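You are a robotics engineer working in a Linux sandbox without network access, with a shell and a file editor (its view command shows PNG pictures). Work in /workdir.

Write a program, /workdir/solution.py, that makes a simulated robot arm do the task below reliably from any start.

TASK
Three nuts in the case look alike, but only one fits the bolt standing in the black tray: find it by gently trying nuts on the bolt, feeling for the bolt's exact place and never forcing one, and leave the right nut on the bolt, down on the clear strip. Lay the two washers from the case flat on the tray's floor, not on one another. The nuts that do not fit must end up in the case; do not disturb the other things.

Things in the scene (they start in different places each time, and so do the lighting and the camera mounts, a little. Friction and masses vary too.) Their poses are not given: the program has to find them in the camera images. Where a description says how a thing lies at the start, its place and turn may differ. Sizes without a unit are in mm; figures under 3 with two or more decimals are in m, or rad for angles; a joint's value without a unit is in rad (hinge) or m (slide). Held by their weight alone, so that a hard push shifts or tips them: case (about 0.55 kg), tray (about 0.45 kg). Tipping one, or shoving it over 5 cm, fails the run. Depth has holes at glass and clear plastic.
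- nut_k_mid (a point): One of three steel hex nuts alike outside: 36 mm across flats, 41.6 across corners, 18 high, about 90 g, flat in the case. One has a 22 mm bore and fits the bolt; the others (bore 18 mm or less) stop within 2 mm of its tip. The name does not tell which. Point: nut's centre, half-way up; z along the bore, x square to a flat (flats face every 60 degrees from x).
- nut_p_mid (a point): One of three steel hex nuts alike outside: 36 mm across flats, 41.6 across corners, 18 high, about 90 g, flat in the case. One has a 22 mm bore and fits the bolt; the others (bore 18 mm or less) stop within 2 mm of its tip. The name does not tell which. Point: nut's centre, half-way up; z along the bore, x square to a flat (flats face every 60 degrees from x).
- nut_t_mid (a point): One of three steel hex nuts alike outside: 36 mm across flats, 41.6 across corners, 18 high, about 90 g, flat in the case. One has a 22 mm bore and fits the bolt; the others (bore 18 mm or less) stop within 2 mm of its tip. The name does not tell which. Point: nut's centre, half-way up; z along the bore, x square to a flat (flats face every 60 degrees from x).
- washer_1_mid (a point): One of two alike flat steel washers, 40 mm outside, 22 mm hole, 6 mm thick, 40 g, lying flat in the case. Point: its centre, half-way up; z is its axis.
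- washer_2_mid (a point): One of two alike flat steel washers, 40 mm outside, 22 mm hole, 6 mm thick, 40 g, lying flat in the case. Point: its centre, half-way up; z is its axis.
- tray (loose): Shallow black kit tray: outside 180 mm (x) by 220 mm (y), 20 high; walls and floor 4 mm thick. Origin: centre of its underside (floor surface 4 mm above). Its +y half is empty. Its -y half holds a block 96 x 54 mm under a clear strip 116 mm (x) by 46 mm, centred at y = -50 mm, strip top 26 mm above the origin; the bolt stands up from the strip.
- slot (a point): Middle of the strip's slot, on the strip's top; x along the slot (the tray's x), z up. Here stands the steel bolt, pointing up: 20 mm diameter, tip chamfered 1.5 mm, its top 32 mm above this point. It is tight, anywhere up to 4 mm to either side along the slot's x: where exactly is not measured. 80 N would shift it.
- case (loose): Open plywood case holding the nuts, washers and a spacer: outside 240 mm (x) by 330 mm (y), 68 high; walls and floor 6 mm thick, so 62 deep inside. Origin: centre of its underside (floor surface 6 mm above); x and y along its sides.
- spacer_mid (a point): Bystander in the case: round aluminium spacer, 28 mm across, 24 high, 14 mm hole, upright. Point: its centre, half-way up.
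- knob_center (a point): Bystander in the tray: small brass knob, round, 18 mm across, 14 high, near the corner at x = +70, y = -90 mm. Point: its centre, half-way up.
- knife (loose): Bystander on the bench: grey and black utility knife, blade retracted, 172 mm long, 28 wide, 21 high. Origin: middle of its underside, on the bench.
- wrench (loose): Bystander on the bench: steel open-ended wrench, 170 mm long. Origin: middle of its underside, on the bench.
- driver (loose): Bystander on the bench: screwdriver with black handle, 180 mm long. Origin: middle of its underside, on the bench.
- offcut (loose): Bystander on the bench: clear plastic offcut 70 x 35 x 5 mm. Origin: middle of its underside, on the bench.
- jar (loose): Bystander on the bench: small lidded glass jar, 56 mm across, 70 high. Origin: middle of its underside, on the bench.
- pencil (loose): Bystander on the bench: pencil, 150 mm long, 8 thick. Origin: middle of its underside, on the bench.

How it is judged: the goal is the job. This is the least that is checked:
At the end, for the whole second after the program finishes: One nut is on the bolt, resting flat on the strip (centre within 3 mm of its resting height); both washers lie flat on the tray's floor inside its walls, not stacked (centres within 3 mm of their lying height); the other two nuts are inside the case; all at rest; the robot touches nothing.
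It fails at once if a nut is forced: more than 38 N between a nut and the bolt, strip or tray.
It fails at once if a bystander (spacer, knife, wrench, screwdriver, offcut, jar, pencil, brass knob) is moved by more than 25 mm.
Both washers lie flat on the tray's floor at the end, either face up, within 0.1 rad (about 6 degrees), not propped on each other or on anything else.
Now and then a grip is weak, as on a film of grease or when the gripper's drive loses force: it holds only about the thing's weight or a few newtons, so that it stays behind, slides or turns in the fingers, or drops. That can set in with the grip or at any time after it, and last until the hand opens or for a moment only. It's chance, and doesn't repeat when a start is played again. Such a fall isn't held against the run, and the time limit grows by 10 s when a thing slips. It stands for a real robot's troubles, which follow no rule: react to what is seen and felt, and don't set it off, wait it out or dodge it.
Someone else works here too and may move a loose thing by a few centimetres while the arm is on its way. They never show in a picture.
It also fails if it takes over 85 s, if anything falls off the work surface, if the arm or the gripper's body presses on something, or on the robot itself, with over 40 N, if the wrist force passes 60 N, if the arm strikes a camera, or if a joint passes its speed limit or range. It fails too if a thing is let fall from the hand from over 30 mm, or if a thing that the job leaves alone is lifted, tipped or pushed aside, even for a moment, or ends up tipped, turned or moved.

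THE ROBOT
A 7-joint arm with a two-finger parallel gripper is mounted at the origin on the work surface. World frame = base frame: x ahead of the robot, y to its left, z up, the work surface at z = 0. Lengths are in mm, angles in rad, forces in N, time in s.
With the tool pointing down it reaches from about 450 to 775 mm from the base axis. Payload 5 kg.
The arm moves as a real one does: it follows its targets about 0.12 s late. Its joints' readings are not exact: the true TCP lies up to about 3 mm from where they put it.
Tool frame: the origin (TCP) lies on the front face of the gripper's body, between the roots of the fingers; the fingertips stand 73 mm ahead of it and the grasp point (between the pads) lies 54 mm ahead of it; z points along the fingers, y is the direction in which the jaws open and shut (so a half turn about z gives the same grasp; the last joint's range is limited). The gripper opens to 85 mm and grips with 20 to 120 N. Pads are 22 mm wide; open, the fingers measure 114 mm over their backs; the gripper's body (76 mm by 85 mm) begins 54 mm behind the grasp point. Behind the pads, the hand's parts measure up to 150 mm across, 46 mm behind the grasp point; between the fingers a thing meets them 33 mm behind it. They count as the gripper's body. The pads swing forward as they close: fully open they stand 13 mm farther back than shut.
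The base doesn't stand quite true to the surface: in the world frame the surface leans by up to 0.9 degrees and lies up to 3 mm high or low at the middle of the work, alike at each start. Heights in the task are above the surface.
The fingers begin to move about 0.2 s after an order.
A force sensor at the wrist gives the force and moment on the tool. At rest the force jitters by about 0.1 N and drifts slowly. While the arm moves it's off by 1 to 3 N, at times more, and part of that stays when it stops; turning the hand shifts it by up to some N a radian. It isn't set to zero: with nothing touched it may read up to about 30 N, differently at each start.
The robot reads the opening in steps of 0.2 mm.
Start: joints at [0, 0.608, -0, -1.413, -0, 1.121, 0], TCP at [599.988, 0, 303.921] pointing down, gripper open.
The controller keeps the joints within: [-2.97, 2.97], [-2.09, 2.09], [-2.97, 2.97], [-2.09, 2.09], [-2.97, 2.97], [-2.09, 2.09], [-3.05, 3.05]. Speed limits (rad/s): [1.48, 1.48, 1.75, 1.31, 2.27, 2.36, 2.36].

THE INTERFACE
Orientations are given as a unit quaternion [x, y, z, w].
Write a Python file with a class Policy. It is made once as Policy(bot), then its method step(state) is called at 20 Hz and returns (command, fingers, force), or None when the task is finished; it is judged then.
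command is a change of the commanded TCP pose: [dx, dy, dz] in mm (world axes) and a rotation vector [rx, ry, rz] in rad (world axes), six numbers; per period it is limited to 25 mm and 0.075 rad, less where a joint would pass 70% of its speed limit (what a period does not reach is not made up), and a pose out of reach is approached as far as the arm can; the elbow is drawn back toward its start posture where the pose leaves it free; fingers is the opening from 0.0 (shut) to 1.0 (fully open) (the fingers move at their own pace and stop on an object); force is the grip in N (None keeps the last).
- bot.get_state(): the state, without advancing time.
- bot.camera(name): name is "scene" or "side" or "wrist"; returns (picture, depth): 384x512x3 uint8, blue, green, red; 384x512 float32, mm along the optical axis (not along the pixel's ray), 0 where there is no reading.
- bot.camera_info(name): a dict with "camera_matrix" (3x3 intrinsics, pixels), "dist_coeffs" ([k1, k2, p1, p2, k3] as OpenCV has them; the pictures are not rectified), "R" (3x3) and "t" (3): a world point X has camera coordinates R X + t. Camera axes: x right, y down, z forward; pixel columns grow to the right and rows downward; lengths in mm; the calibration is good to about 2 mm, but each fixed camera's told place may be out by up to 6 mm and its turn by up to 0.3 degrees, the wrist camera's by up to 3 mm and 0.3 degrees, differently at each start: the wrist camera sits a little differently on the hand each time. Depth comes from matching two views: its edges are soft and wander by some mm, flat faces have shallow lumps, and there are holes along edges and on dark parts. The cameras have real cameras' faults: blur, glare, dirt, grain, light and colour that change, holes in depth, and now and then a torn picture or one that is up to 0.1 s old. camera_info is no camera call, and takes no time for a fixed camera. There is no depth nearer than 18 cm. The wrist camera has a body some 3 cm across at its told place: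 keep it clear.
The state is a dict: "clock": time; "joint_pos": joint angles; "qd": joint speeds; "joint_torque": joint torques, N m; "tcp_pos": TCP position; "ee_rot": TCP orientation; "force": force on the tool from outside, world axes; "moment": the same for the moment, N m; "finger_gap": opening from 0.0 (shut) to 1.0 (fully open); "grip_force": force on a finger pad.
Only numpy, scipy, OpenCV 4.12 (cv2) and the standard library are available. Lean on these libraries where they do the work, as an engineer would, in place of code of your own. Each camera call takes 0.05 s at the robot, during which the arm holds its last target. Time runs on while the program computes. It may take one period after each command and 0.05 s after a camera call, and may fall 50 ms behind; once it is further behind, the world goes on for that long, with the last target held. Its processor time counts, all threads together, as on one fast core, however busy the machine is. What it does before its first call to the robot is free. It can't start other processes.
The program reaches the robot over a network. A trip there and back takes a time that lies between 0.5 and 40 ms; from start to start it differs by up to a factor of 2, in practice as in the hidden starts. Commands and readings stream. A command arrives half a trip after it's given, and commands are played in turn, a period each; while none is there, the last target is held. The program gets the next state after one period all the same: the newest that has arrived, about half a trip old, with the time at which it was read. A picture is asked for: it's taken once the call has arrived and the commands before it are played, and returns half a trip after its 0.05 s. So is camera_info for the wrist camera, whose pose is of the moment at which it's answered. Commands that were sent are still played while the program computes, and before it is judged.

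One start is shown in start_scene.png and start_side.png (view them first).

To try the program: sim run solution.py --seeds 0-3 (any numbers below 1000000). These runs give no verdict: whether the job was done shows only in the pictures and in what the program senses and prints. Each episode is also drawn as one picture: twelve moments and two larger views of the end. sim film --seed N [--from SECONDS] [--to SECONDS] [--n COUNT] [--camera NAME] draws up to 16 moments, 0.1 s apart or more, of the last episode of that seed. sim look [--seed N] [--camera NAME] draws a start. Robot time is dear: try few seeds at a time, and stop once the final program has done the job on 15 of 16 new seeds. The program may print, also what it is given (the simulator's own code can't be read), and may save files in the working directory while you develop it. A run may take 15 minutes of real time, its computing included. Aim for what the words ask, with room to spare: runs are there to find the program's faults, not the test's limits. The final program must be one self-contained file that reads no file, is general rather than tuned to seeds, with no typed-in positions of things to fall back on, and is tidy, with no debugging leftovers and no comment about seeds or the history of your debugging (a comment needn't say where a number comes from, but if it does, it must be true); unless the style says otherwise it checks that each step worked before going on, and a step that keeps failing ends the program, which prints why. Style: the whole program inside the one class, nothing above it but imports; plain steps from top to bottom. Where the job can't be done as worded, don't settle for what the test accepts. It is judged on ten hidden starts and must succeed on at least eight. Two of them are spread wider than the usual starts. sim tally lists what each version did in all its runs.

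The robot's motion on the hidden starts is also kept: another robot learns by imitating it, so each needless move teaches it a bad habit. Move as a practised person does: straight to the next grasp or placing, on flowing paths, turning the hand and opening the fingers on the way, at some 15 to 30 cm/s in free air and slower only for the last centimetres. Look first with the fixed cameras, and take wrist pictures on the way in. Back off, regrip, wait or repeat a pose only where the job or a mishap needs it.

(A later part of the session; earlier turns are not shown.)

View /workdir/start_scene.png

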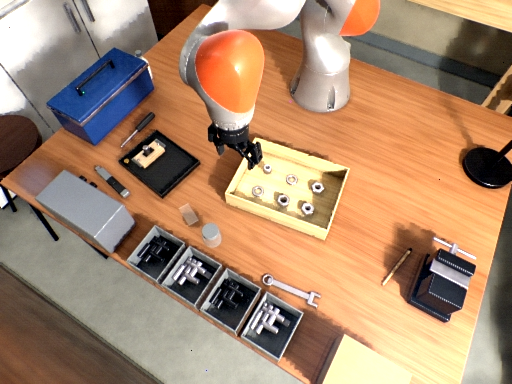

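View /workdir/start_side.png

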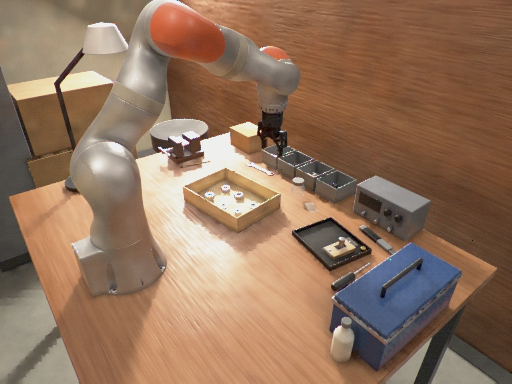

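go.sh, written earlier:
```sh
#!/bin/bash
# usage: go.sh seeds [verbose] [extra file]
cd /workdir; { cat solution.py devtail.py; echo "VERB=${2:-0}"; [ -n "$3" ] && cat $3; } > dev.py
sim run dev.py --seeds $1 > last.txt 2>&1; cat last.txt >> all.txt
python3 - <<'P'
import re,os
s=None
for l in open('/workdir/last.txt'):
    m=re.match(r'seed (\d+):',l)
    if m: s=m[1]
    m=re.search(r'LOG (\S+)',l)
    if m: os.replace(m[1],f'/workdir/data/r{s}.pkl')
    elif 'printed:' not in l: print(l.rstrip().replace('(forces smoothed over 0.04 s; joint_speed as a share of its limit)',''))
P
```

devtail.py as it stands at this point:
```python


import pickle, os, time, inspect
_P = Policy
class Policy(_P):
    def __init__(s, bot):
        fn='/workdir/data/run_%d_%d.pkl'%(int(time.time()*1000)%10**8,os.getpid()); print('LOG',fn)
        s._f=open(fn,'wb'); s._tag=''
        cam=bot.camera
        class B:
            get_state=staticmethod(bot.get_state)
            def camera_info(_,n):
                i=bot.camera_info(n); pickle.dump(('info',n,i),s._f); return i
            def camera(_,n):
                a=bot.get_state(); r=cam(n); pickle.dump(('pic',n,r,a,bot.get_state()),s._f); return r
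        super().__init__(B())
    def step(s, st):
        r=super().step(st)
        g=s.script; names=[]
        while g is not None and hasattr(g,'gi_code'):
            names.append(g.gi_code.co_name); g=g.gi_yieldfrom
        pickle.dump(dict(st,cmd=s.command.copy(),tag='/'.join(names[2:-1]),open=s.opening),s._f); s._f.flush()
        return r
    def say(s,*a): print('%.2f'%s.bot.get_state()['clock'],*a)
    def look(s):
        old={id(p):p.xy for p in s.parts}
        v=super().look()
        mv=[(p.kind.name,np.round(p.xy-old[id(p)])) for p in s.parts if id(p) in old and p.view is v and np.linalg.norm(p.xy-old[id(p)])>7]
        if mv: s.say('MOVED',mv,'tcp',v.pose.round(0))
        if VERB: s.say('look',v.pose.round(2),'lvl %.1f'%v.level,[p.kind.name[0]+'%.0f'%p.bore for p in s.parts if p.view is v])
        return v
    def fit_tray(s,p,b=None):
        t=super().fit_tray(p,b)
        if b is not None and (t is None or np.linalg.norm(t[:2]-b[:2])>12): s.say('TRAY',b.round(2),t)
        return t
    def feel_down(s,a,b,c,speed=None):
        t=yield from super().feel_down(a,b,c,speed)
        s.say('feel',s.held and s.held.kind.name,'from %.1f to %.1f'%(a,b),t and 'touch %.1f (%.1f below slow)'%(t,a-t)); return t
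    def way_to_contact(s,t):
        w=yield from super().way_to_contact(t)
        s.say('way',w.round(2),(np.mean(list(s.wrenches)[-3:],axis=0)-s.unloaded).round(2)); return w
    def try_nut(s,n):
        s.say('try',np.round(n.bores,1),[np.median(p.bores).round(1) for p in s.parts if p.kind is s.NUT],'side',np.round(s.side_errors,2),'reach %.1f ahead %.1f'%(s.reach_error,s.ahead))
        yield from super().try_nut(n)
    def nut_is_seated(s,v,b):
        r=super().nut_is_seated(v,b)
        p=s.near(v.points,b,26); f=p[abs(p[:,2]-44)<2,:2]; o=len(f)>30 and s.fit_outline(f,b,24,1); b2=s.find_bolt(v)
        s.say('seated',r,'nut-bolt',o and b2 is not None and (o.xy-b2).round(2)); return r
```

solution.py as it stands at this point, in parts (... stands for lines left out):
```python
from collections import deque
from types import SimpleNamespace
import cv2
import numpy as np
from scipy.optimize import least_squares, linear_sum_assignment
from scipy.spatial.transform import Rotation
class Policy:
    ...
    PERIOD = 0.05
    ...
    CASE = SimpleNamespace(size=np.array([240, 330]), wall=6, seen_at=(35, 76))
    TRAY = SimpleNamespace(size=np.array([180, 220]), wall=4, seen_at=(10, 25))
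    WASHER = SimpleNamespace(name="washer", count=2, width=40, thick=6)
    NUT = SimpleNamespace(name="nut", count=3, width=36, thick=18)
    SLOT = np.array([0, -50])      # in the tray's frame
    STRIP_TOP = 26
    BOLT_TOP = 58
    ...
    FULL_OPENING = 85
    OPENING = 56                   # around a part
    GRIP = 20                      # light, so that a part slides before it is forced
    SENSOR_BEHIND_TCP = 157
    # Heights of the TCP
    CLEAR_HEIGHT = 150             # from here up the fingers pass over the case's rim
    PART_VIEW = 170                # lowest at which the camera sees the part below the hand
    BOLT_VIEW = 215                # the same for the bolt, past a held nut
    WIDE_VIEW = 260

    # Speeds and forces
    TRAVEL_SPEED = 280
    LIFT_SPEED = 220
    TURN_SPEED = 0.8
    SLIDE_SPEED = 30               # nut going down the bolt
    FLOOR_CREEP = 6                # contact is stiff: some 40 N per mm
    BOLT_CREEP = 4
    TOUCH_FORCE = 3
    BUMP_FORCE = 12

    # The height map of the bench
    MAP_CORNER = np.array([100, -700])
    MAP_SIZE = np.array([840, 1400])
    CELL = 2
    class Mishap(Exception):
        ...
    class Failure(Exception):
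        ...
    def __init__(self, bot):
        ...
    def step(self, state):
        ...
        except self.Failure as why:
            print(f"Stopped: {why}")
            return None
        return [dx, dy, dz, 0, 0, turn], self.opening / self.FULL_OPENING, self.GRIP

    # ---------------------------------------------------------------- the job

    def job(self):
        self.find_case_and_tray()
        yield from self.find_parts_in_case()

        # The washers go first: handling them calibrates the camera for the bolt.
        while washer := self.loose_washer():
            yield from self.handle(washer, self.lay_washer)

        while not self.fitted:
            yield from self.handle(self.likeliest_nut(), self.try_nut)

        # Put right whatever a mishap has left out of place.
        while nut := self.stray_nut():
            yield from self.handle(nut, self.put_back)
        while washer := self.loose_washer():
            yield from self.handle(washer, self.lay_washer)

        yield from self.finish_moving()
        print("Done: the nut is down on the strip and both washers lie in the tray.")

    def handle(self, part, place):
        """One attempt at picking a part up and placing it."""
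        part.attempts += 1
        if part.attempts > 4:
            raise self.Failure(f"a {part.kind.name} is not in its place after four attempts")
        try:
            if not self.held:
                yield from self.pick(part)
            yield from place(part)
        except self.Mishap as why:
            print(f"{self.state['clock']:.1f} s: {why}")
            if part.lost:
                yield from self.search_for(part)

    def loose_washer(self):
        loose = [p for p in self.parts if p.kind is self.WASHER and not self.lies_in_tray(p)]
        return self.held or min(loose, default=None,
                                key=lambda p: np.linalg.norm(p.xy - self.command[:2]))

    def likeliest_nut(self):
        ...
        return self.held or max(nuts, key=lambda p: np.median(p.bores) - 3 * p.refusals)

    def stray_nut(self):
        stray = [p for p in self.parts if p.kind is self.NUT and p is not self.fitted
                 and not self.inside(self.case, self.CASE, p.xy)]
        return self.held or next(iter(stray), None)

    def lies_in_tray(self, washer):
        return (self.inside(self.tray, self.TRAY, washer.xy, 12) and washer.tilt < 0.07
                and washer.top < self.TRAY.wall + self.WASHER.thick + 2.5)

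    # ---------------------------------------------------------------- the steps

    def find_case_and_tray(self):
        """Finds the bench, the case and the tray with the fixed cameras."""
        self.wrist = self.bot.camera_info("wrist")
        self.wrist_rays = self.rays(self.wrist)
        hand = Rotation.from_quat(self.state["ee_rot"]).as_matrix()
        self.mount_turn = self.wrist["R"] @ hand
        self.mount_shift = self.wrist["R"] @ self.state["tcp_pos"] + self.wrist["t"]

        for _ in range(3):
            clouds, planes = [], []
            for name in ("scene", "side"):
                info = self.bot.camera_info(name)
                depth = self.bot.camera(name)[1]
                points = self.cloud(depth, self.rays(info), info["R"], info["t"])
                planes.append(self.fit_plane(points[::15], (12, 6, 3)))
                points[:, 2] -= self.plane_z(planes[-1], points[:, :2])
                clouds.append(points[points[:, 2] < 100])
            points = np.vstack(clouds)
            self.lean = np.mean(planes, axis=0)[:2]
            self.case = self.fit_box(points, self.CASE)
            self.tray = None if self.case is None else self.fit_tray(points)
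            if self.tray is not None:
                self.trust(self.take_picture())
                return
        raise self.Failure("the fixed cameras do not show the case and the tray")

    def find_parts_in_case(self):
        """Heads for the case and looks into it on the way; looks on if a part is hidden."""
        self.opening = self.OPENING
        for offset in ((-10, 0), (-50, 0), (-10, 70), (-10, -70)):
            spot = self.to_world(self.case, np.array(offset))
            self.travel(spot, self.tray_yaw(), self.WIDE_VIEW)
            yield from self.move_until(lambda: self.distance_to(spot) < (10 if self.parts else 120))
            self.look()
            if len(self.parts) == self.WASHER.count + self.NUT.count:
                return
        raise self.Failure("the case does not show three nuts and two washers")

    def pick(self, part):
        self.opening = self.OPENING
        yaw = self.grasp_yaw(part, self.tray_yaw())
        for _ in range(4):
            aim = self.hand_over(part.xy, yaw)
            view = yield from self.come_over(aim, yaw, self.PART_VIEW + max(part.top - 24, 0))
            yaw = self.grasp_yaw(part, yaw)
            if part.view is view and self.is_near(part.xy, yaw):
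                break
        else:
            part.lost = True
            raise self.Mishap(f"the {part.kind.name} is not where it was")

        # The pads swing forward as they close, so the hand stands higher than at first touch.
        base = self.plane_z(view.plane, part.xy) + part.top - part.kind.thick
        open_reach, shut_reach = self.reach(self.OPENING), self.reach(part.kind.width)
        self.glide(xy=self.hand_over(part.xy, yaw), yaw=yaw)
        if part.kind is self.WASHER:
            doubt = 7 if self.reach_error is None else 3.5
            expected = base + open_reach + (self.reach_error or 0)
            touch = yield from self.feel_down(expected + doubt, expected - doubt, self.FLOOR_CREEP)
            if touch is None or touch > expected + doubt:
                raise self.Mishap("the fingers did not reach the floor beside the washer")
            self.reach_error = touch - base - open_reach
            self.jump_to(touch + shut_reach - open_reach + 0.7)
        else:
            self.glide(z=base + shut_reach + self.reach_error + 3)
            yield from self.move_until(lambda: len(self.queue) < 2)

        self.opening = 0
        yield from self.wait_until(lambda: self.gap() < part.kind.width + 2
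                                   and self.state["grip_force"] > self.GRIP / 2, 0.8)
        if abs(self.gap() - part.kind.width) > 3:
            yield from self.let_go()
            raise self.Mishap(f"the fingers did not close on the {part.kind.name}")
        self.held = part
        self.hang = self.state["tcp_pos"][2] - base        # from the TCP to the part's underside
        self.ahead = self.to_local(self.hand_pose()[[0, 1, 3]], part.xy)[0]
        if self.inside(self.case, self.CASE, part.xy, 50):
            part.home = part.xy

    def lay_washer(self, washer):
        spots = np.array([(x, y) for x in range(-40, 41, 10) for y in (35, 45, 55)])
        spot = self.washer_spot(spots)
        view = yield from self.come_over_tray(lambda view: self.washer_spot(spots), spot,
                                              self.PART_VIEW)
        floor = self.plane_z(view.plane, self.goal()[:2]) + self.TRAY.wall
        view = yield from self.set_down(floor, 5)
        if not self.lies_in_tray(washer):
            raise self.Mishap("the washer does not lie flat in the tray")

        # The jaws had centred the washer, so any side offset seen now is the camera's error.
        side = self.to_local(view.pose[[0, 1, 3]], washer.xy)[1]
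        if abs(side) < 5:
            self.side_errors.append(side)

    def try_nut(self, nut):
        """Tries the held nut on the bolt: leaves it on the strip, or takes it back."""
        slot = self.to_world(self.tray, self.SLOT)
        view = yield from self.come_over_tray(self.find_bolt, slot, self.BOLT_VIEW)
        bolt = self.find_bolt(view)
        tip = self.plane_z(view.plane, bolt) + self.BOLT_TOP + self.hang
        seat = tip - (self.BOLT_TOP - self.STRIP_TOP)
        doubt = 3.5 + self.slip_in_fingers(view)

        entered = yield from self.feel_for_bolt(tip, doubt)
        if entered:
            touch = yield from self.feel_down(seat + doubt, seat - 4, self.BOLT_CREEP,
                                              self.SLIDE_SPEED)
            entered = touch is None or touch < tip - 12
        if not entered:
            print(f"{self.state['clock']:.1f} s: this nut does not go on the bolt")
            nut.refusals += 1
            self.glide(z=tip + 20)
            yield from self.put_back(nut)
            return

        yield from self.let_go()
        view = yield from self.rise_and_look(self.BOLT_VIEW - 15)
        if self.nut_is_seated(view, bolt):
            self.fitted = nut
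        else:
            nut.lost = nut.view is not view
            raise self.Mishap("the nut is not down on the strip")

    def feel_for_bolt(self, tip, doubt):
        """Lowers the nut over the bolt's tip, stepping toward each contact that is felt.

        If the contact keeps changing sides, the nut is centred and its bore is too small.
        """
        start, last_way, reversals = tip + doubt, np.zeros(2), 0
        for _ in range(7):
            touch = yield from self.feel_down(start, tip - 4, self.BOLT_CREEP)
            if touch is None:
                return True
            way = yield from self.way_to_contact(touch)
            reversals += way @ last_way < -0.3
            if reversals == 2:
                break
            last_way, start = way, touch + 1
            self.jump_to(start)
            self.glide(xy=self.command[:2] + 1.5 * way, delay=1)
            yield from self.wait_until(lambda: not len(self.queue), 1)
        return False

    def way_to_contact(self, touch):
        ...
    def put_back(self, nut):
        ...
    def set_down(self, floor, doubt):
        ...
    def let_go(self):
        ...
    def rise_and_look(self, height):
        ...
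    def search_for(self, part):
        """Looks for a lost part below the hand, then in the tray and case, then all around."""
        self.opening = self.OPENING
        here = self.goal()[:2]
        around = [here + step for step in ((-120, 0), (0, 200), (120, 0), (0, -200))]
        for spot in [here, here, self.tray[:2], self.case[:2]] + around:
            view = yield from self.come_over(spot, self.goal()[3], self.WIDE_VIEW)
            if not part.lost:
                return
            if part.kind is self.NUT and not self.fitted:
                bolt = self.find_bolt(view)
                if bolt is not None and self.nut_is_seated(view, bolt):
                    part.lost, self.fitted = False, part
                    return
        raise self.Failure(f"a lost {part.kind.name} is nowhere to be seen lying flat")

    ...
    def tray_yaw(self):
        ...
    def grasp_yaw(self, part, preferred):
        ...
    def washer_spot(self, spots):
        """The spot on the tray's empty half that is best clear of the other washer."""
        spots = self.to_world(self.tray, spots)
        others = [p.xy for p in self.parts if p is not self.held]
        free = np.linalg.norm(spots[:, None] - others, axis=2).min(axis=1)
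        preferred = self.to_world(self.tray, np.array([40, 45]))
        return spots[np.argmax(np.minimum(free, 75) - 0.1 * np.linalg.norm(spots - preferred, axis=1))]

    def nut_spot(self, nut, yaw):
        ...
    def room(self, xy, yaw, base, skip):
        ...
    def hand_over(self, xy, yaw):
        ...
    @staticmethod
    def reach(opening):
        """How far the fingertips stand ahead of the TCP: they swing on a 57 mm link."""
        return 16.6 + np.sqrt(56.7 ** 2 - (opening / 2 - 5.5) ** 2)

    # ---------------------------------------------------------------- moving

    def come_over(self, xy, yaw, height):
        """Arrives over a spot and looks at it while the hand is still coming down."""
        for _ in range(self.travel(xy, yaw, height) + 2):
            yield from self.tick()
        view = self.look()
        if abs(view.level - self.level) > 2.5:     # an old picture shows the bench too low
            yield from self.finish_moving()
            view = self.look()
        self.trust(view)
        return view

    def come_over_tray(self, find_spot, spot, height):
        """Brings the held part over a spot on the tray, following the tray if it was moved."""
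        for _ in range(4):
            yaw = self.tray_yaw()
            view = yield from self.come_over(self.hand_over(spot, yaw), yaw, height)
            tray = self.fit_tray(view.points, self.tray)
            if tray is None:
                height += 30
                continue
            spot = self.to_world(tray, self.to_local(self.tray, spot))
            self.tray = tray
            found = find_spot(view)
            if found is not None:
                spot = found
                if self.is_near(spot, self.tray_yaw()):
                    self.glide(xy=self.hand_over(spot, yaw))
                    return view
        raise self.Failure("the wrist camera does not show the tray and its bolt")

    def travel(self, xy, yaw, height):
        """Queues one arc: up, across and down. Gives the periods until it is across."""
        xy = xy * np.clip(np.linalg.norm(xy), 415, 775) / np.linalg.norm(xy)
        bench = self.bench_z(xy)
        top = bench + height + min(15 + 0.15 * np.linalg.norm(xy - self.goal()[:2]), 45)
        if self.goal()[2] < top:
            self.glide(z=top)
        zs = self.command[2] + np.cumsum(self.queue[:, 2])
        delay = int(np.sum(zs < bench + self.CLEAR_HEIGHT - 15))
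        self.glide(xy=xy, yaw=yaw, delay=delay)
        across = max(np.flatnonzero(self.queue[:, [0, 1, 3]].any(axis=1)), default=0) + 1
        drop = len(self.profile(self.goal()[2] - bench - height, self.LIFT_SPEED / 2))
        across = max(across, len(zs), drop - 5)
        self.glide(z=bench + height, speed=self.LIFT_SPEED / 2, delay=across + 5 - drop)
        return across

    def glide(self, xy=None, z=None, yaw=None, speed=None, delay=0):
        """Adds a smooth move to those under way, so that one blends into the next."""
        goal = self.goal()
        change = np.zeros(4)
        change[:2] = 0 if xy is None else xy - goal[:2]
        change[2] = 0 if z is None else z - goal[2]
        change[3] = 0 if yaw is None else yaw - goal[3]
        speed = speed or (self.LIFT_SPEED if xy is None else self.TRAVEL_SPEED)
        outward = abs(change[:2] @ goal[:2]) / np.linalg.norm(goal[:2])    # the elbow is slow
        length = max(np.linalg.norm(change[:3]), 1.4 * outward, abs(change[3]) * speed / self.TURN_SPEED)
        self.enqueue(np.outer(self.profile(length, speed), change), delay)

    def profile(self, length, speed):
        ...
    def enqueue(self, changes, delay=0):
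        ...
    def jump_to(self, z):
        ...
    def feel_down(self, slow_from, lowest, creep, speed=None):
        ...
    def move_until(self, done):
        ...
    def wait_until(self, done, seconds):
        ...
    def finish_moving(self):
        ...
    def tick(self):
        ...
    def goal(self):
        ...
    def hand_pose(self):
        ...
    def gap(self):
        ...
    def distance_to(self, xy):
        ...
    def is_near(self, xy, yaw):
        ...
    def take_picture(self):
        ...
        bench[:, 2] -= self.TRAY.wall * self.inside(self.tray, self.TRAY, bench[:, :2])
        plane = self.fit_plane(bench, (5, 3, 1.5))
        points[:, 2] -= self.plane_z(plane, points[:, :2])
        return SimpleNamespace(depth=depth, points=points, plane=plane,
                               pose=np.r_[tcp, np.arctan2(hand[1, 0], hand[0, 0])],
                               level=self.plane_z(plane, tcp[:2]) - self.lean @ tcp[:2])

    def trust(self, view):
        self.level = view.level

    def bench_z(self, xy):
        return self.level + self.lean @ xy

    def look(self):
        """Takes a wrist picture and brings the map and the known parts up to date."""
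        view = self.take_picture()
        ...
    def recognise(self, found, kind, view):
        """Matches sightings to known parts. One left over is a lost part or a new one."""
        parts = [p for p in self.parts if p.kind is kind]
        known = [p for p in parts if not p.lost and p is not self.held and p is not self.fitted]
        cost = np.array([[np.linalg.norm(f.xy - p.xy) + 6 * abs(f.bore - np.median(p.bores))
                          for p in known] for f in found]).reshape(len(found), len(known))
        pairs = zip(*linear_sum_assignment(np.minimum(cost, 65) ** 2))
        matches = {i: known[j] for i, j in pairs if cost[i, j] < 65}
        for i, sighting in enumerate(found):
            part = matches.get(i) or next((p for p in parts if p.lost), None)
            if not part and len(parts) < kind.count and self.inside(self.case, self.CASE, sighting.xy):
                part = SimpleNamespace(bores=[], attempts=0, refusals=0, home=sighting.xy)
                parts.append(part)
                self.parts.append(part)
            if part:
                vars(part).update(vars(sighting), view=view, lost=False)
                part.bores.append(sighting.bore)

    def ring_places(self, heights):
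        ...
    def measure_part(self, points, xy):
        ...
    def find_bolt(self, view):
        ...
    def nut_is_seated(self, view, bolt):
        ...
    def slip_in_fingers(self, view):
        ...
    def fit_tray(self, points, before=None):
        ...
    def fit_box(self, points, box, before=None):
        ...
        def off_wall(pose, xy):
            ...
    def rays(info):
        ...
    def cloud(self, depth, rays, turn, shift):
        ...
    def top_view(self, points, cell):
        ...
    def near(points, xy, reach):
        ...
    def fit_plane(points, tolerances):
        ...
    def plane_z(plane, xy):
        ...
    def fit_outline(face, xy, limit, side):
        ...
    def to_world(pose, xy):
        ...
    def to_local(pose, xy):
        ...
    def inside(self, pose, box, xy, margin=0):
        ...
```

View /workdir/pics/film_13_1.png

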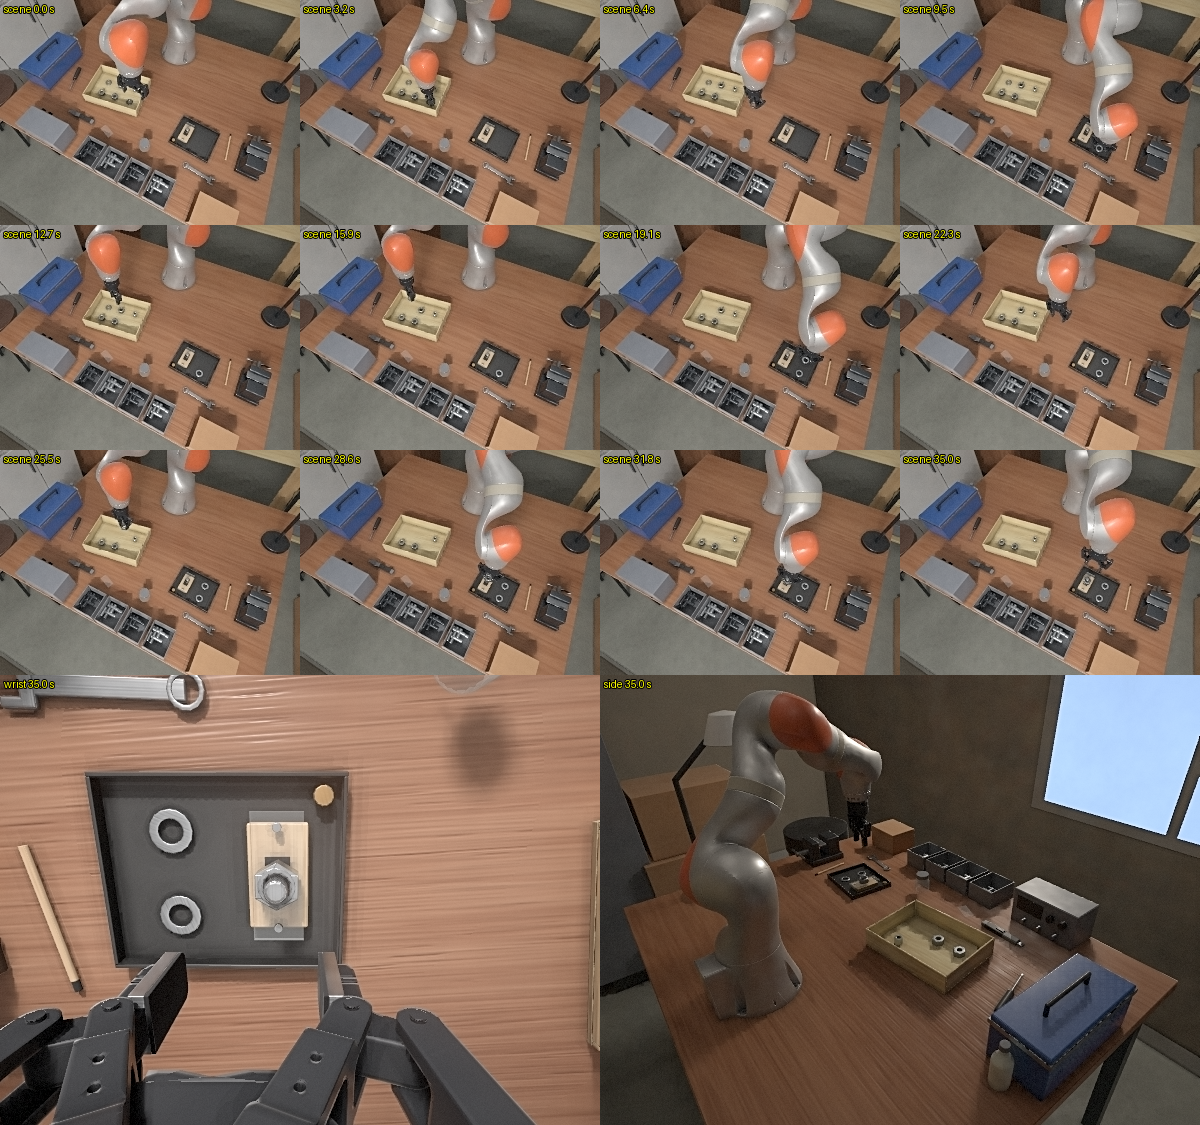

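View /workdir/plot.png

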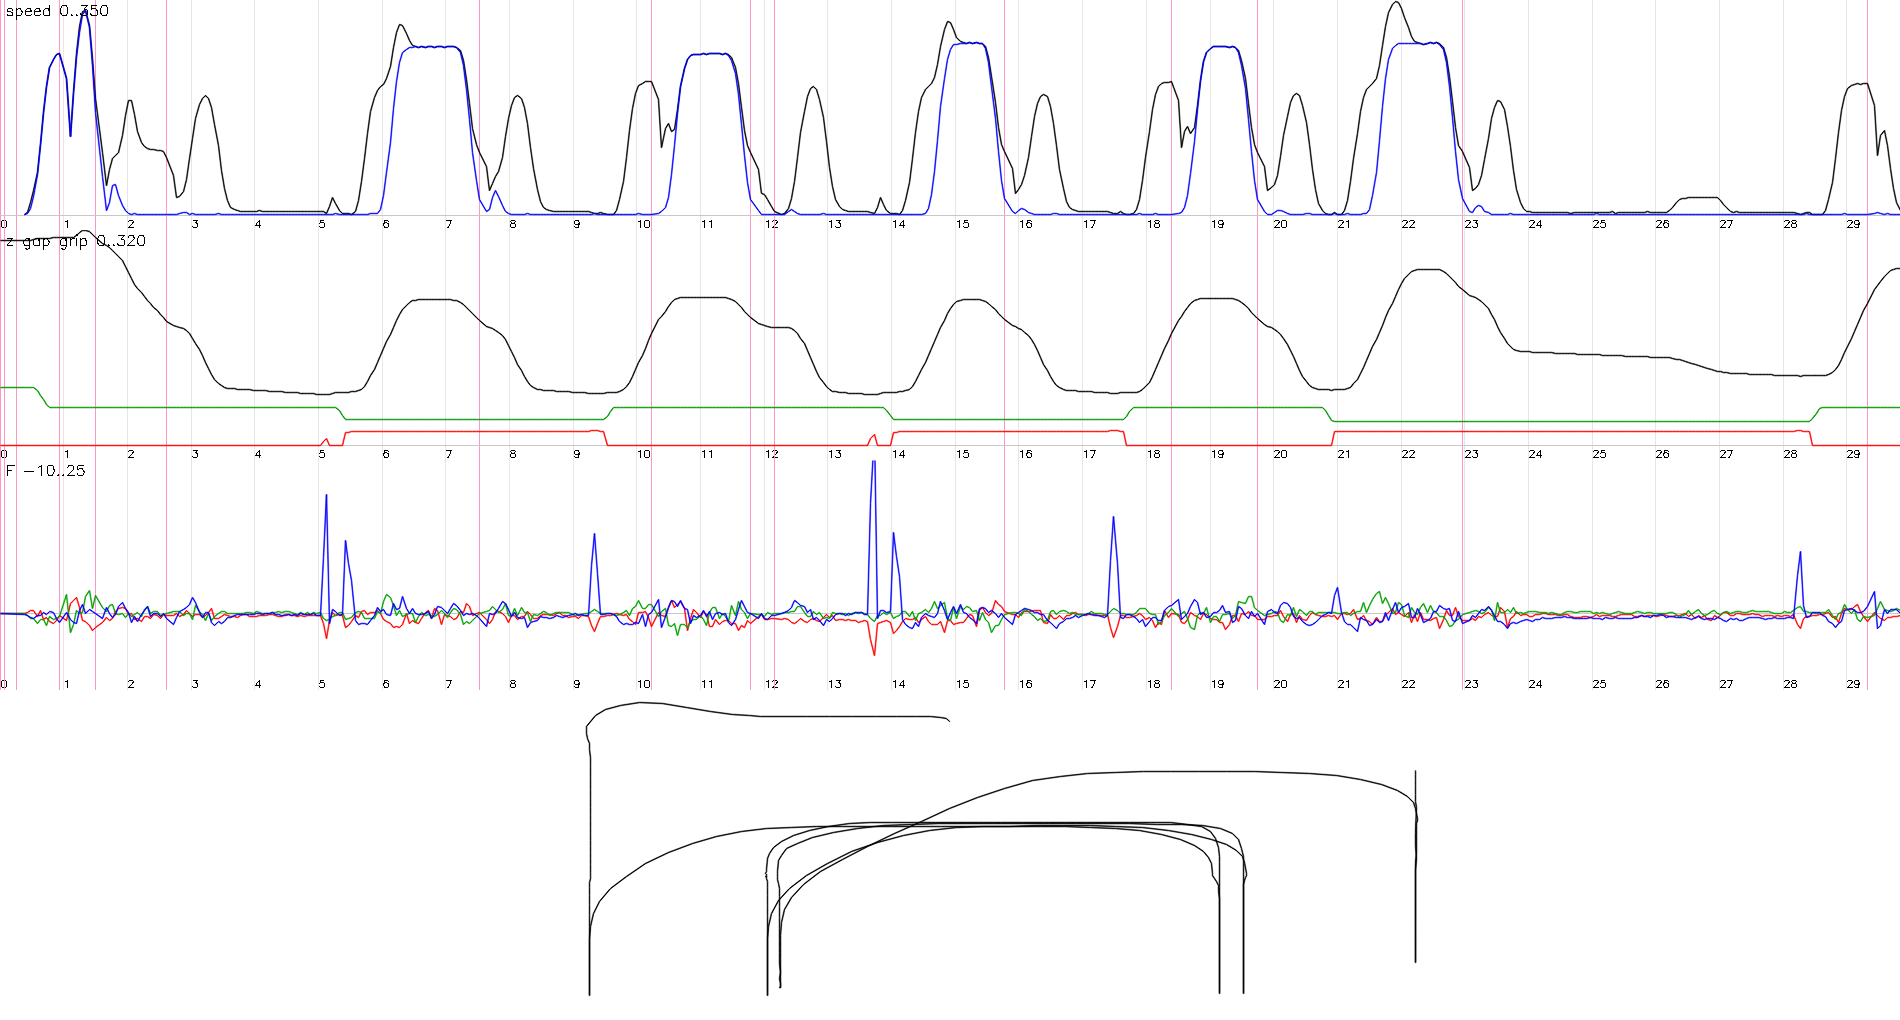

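```bash
cd /workdir; python3 - <<'E'
s=open('solution.py').read()
def rep(a,b):
    global s
    assert s.count(a)==1,(s.count(a),a); s=s.replace(a,b)
def between(a,b,new):
    global s
    i=s.index(a); j=s.index(b,i); s=s[:i]+new+s[j:]
between("    def job(self):","    def handle(",'''    def job(self):
        self.find_case_and_tray()

        # The washers go first: handling them calibrates the camera for the bolt.
        while sum(map(self.lies_in_tray, self.known(self.WASHER))) < self.WASHER.count:
            washer = yield from self.find_in_case(self.loose_washer, "the next washer")
            yield from self.handle(washer, self.lay_washer)

        while not self.fitted:
            nut = yield from self.find_in_case(self.likeliest_nut, "all three nuts")
            yield from self.handle(nut, self.try_nut)

        # Put right whatever a mishap has left out of place.
        while nut := self.stray_nut():
            yield from self.handle(nut, self.put_back)
        while washer := self.loose_washer():
            yield from self.handle(washer, self.lay_washer)

        yield from self.finish_moving()
        print("Done: the nut is down on the strip and both washers lie in the tray.")

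''')
between("    def loose_washer(self):","    def lies_in_tray(",'''    def known(self, kind):
        return [part for part in self.parts if part.kind is kind]

    def loose_washer(self):
        loose = [washer for washer in self.known(self.WASHER) if not self.lies_in_tray(washer)]
        return self.held or min(loose, key=lambda washer: self.distance_to(washer.xy), default=None)

    def likeliest_nut(self):
        """The look of the bores only sets the order; the trial on the bolt decides."""
        def promise(nut):
            return np.median(nut.bores) - 3 * nut.refusals

        nuts = self.known(self.NUT)
        if len(nuts) < self.NUT.count:
            nuts = [nut for nut in nuts if promise(nut) > 21]
        return self.held or max(nuts, key=promise, default=None)

    def stray_nut(self):
        stray = [nut for nut in self.known(self.NUT)
                 if nut is not self.fitted and not self.inside(self.case, self.CASE, nut.xy)]
        return self.held or next(iter(stray), None)

''')
rep("self.trust(self.take_picture())","self.level = self.look().level")
rep("        self.trust(view)\n","        self.level = view.level\n")
rep('''    def trust(self, view):
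        self.level = view.level

''','')
between("    def find_parts_in_case(self):","    def pick(",'''    def find_in_case(self, choose, wanted):
        """Gives the chosen part. Until there is one, heads for the case and looks on the way."""
        self.opening = 0 if self.held else self.OPENING
        for offset, within in (((0, 0), 150), ((-20, 0), 20), ((-50, 70), 10), ((-50, -70), 10)):
            if choose():
                break
            spot = self.to_world(self.case, np.array(offset))
            self.travel(spot, self.tray_yaw(), self.WIDE_VIEW)
            yield from self.move_until(lambda: self.distance_to(spot) < within)
            self.look()
        if not choose():
            raise self.Failure(f"the case does not show {wanted}")
        return choose()

''')
between("    def come_over(self","    def come_over_tray(",'''    def come_over(self, xy, yaw, height):
        """Arrives over a spot and looks at it while the hand is coming down past height."""
        across = self.travel(xy, yaw, height)
        left = len(self.queue) - across - 2
        yield from self.move_until(lambda: len(self.queue) <= left)
        view = self.look()
        if abs(view.level - self.level) > 3:       # an old picture shows the bench too low
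            view = self.look()
        self.level = view.level
        return view

''')
between("    def travel(self","    def glide(",'''    def travel(self, xy, yaw, height):
        """Queues one arc: up, across, and down through height. Gives the periods until across."""
        xy = xy * np.clip(np.linalg.norm(xy), 415, 775) / np.linalg.norm(xy)
        bench = self.bench_z(xy)
        if self.goal()[2] < self.command[2] and not self.queue[:, :2].any():
            self.queue = self.queue[:0]            # give up a descent that is under way
        top = bench + height + min(0.2 * np.linalg.norm(xy - self.goal()[:2]), 45)
        if self.goal()[2] < top:
            self.glide(z=top)
        zs = self.command[2] + np.cumsum(self.queue[:, 2])
        self.glide(xy=xy, yaw=yaw, delay=int(np.sum(zs < bench + self.CLEAR_HEIGHT - 15)))
        across = len(self.queue)

        fall = self.goal()[2] - (bench + height - 25)
        speed = np.clip(1.5 * fall, 110, 150)
        fallen = fall * np.cumsum(self.profile(fall, speed))
        lead = int(np.searchsorted(fallen, fall - 25)) - 2
        across = max(across, lead)
        self.glide(z=bench + height - 25, speed=speed, delay=across - lead)
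        return across

''')
rep("TRAVEL_SPEED = 280","TRAVEL_SPEED = 260")
rep("LIFT_SPEED = 220","LIFT_SPEED = 200")
rep("BOLT_CREEP = 4","BOLT_CREEP = 5")
rep("doubt = 7 if self.reach_error is None else 3.5","doubt = 7 if self.reach_error is None else 3")
rep("self.feel_down(expected + doubt, expected - doubt, self.FLOOR_CREEP)","self.feel_down(expected + doubt, expected - 8, self.FLOOR_CREEP)")
rep("touch > expected + doubt:\n                raise self.Mishap(\"the fingers did","touch > expected + doubt + 1:\n                raise self.Mishap(\"the fingers did")
rep("self.set_down(floor, 5)","self.set_down(floor, 4)")
rep("doubt = 3.5 + self.slip","doubt = 3 + self.slip")
rep("start, tip - 4, self.BOLT_CREEP","start, tip - 3, self.BOLT_CREEP")
rep("SLIDE_SPEED = 30 ","SLIDE_SPEED = 35 ")
rep('''        for spot in [here, here, self.tray[:2], self.case[:2]] + around:
            view = yield from self.come_over(spot, self.goal()[3], self.WIDE_VIEW)
''','''        for k, spot in enumerate([here, here, self.tray[:2], self.case[:2]] + around):
            view = yield from self.come_over(spot, self.goal()[3], self.WIDE_VIEW if k else self.BOLT_VIEW)
''')
rep("parts = [p for p in self.parts if p.kind is kind]","parts = self.known(kind)")
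rep('''        others = [p.xy for p in self.parts if p is not self.held]
        free = np.linalg.norm(spots[:, None] - others, axis=2).min(axis=1)
''','''        others = np.reshape([part.xy for part in self.parts if part is not self.held], (-1, 2))
        free = np.linalg.norm(spots[:, None] - others, axis=2).min(axis=1, initial=75)
''')
rep("np.minimum(free, 75) - 0.1","free - 0.1")
open('solution.py','w').write(s)
E
sed -i "s/^import pickle, os, time, inspect/import pickle, os, time\nnp.set_printoptions(suppress=True,legacy='1.25')/" devtail.py
./go.sh 3-10; python3 plot.py 4
```

View /workdir/plot.png

```text
seed 3: ran (34.35 s, 0.12 s of it while the program computed)
  peaks : {'wrist_N': 14.75, 'joint_speed': 0.4}
    4.12 feel None from 84.9 to 69.9 touch 76.4 (8.6 below slow)
    9.29 feel washer from 81.0 to 72.0 touch 76.7 (4.3 below slow)
    14.88 feel None from 79.2 to 68.2 touch 76.0 (3.2 below slow)
    19.44 feel washer from 81.2 to 72.2 touch 77.1 (4.1 below slow)
    24.52 try [22.5 22.2 21.7 22.5] [22.3, 18.9, 18.7] side [0.39 0.42] reach -1.7 ahead 0.0
    29.53 feel nut from 138.7 to 131.8 None
    31.33 feel nut from 106.7 to 98.8 touch 102.2 (4.4 below slow)
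    32.54 seated True nut-bolt [ 0.57 -0.11]
    Done: the nut is down on the strip and both washers lie in the tray.
seed 4: ran (31.75 s, 0.11 s of it while the program computed)
  peaks : {'wrist_N': 19.78, 'joint_speed': 0.46}
    4.78 feel None from 80.7 to 65.7 touch 74.9 (5.8 below slow)
    8.94 feel washer from 80.8 to 71.8 touch 77.4 (3.4 below slow)
    12.68 feel None from 78.0 to 67.0 touch 75.5 (2.5 below slow)
    16.19 feel washer from 81.5 to 72.5 touch 77.7 (3.8 below slow)
    19.93 try [22.3 21.8 22.1 22.2] [22.1, 18.4, 16.8] side [0.34 0.37] reach 1.7 ahead -0.0
    20.5 s: the nut slipped from the fingers
    22.66 try [22.3 21.8 22.1 22.2 21.8 22.3] [22.1, 18.7, 16.9] side [0.34 0.37] reach 1.7 ahead -0.0
    27.12 feel nut from 138.1 to 131.7 None
    28.77 feel nut from 106.1 to 98.7 touch 103.0 (3.1 below slow)
    29.94 seated True nut-bolt [0.18 0.46]
    Done: the nut is down on the strip and both washers lie in the tray.
seed 5: ran (31.68 s, 0.17 s of it while the program computed)
  peaks : {'wrist_N': 20.65, 'joint_speed': 0.54}
    3.49 feel None from 82.4 to 67.4 touch 76.0 (6.4 below slow)
    7.86 feel washer from 80.3 to 71.3 touch 76.2 (4.1 below slow)
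    12.78 feel None from 80.6 to 69.6 touch 76.5 (4.1 below slow)
    17.55 feel washer from 79.5 to 70.5 touch 75.7 (3.9 below slow)
    23.04 try [23.  22.1] [22.5, 18.9, 18.5] side [-0.57 -0.51] reach -0.5 ahead -0.0
    27.76 feel nut from 136.7 to 129.5 None
    28.71 feel nut from 104.7 to 96.5 touch 104.9 (-0.3 below slow)
    29.88 seated True nut-bolt [ 0.6  -0.18]
    Done: the nut is down on the strip and both washers lie in the tray.
seed 6: ran (28.21 s, 0.12 s of it while the program computed)
  peaks : {'wrist_N': 15.31, 'joint_speed': 0.49}
    3.97 feel None from 86.1 to 71.1 touch 75.2 (11.0 below slow)
    7.67 feel washer from 80.9 to 71.9 touch 76.9 (4.0 below slow)
    11.84 feel None from 78.0 to 67.0 touch 74.9 (3.1 below slow)
    15.80 feel washer from 81.1 to 72.1 touch 77.3 (3.8 below slow)
    19.37 try [23.  22.1] [22.6, 18.0] side [-0.62 -0.84] reach -4.1 ahead -0.0
    23.68 feel nut from 136.9 to 130.4 None
    25.18 feel nut from 104.9 to 97.4 touch 102.3 (2.6 below slow)
    26.40 seated True nut-bolt [-0.39 -0.05]
    Done: the nut is down on the strip and both washers lie in the tray.
seed 7: ran (35.63 s, 0.13 s of it while the program computed)
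  peaks : {'wrist_N': 13.12, 'joint_speed': 0.48}
    3.63 feel None from 83.7 to 68.7 touch 75.8 (7.9 below slow)
    8.30 feel washer from 80.7 to 71.7 touch 76.3 (4.4 below slow)
    13.65 feel None from 79.0 to 68.0 touch 75.9 (3.1 below slow)
    17.87 feel washer from 80.8 to 71.8 touch 76.8 (4.0 below slow)
    22.54 try [22.9 22.4 22.3 21.9 22. ] [18.4, 22.3, 17.2] side [0.84 0.95] reach -1.1 ahead 0.0
    22.9 s: the nut slipped from the fingers
    25.46 try [22.9 22.4 22.3 21.9 22.  22.2 22. ] [18.4, 22.2, 17.2] side [0.84 0.95] reach -1.1 ahead 0.0
    30.67 feel nut from 140.5 to 131.4 None
    32.67 feel nut from 108.5 to 98.4 touch 102.8 (5.6 below slow)
    33.83 seated True nut-bolt [0.27 0.02]
    Done: the nut is down on the strip and both washers lie in the tray.
seed 8: ran (28.13 s, 0.12 s of it while the program computed)
  peaks : {'wrist_N': 16.27, 'joint_speed': 0.5}
    3.93 feel None from 84.4 to 69.4 touch 75.6 (8.9 below slow)
    7.75 feel washer from 80.5 to 71.5 touch 77.4 (3.1 below slow)
    12.65 feel None from 78.3 to 67.3 touch 75.7 (2.6 below slow)
    16.07 feel washer from 81.2 to 72.2 touch 78.0 (3.2 below slow)
    19.55 try [23.4 22.4 22.  22.  22.2] [18.2, 22.2, 16.7] side [0.92 1.17] reach -1.5 ahead -0.0
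    23.62 feel nut from 137.3 to 131.3 None
    25.17 feel nut from 105.3 to 98.3 touch 102.6 (2.7 below slow)
    26.32 seated True nut-bolt [-0.21 -0.26]
    Done: the nut is down on the strip and both washers lie in the tray.
seed 9: ran (30.33 s, 0.14 s of it while the program computed)
  peaks : {'wrist_N': 14.8, 'joint_speed': 0.36}
    3.66 feel None from 84.0 to 69.0 touch 75.4 (8.6 below slow)
    8.18 feel washer from 80.5 to 71.5 touch 76.2 (4.3 below slow)
    13.16 feel None from 79.4 to 68.4 touch 76.0 (3.4 below slow)
    17.82 feel washer from 80.4 to 71.4 touch 76.6 (3.8 below slow)
    21.75 try [22.8 21.9 22.2] [16.9, 22.2, 18.6] side [-1.12 -1.18] reach -1.9 ahead -0.1
    25.56 feel nut from 137.1 to 131.1 None
    27.31 feel nut from 105.1 to 98.1 touch 101.3 (3.7 below slow)
    28.52 seated True nut-bolt [-0.13 -0.63]
    Done: the nut is down on the strip and both washers lie in the tray.
seed 10: ran (31.13 s, 0.15 s of it while the program computed)
  peaks : {'wrist_N': 23.17, 'joint_speed': 0.63}
    3.66 feel None from 81.0 to 66.0 touch 75.0 (6.0 below slow)
    7.62 feel washer from 82.5 to 73.5 touch 77.5 (5.0 below slow)
    12.71 feel None from 78.7 to 67.7 touch 74.6 (4.1 below slow)
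    17.52 feel washer from 81.0 to 72.0 touch 77.8 (3.1 below slow)
    21.45 try [22.5 22.7 23.2 22. ] [22.6, 17.6, 17.7] side [2.63 2.61] reach -0.1 ahead -0.0
    25.97 feel nut from 137.5 to 130.8 None
    28.12 feel nut from 105.5 to 97.8 touch 99.6 (5.9 below slow)
    29.32 seated True nut-bolt [-0.57  0.24]
    Done: the nut is down on the strip and both washers lie in the tray.
seed 3 drawn, picture: /workdir/pics/film_21_3.png
seed 4 drawn, picture: /workdir/pics/film_21_4.png
seed 5 drawn, picture: /workdir/pics/film_21_5.png
seed 6 drawn, picture: /workdir/pics/film_21_6.png
seed 7 drawn, picture: /workdir/pics/film_21_7.png
seed 8 drawn, picture: /workdir/pics/film_21_8.png
seed 9 drawn, picture: /workdir/pics/film_21_9.png
seed 10 drawn, picture: /workdir/pics/film_21_10.png
8 run
```

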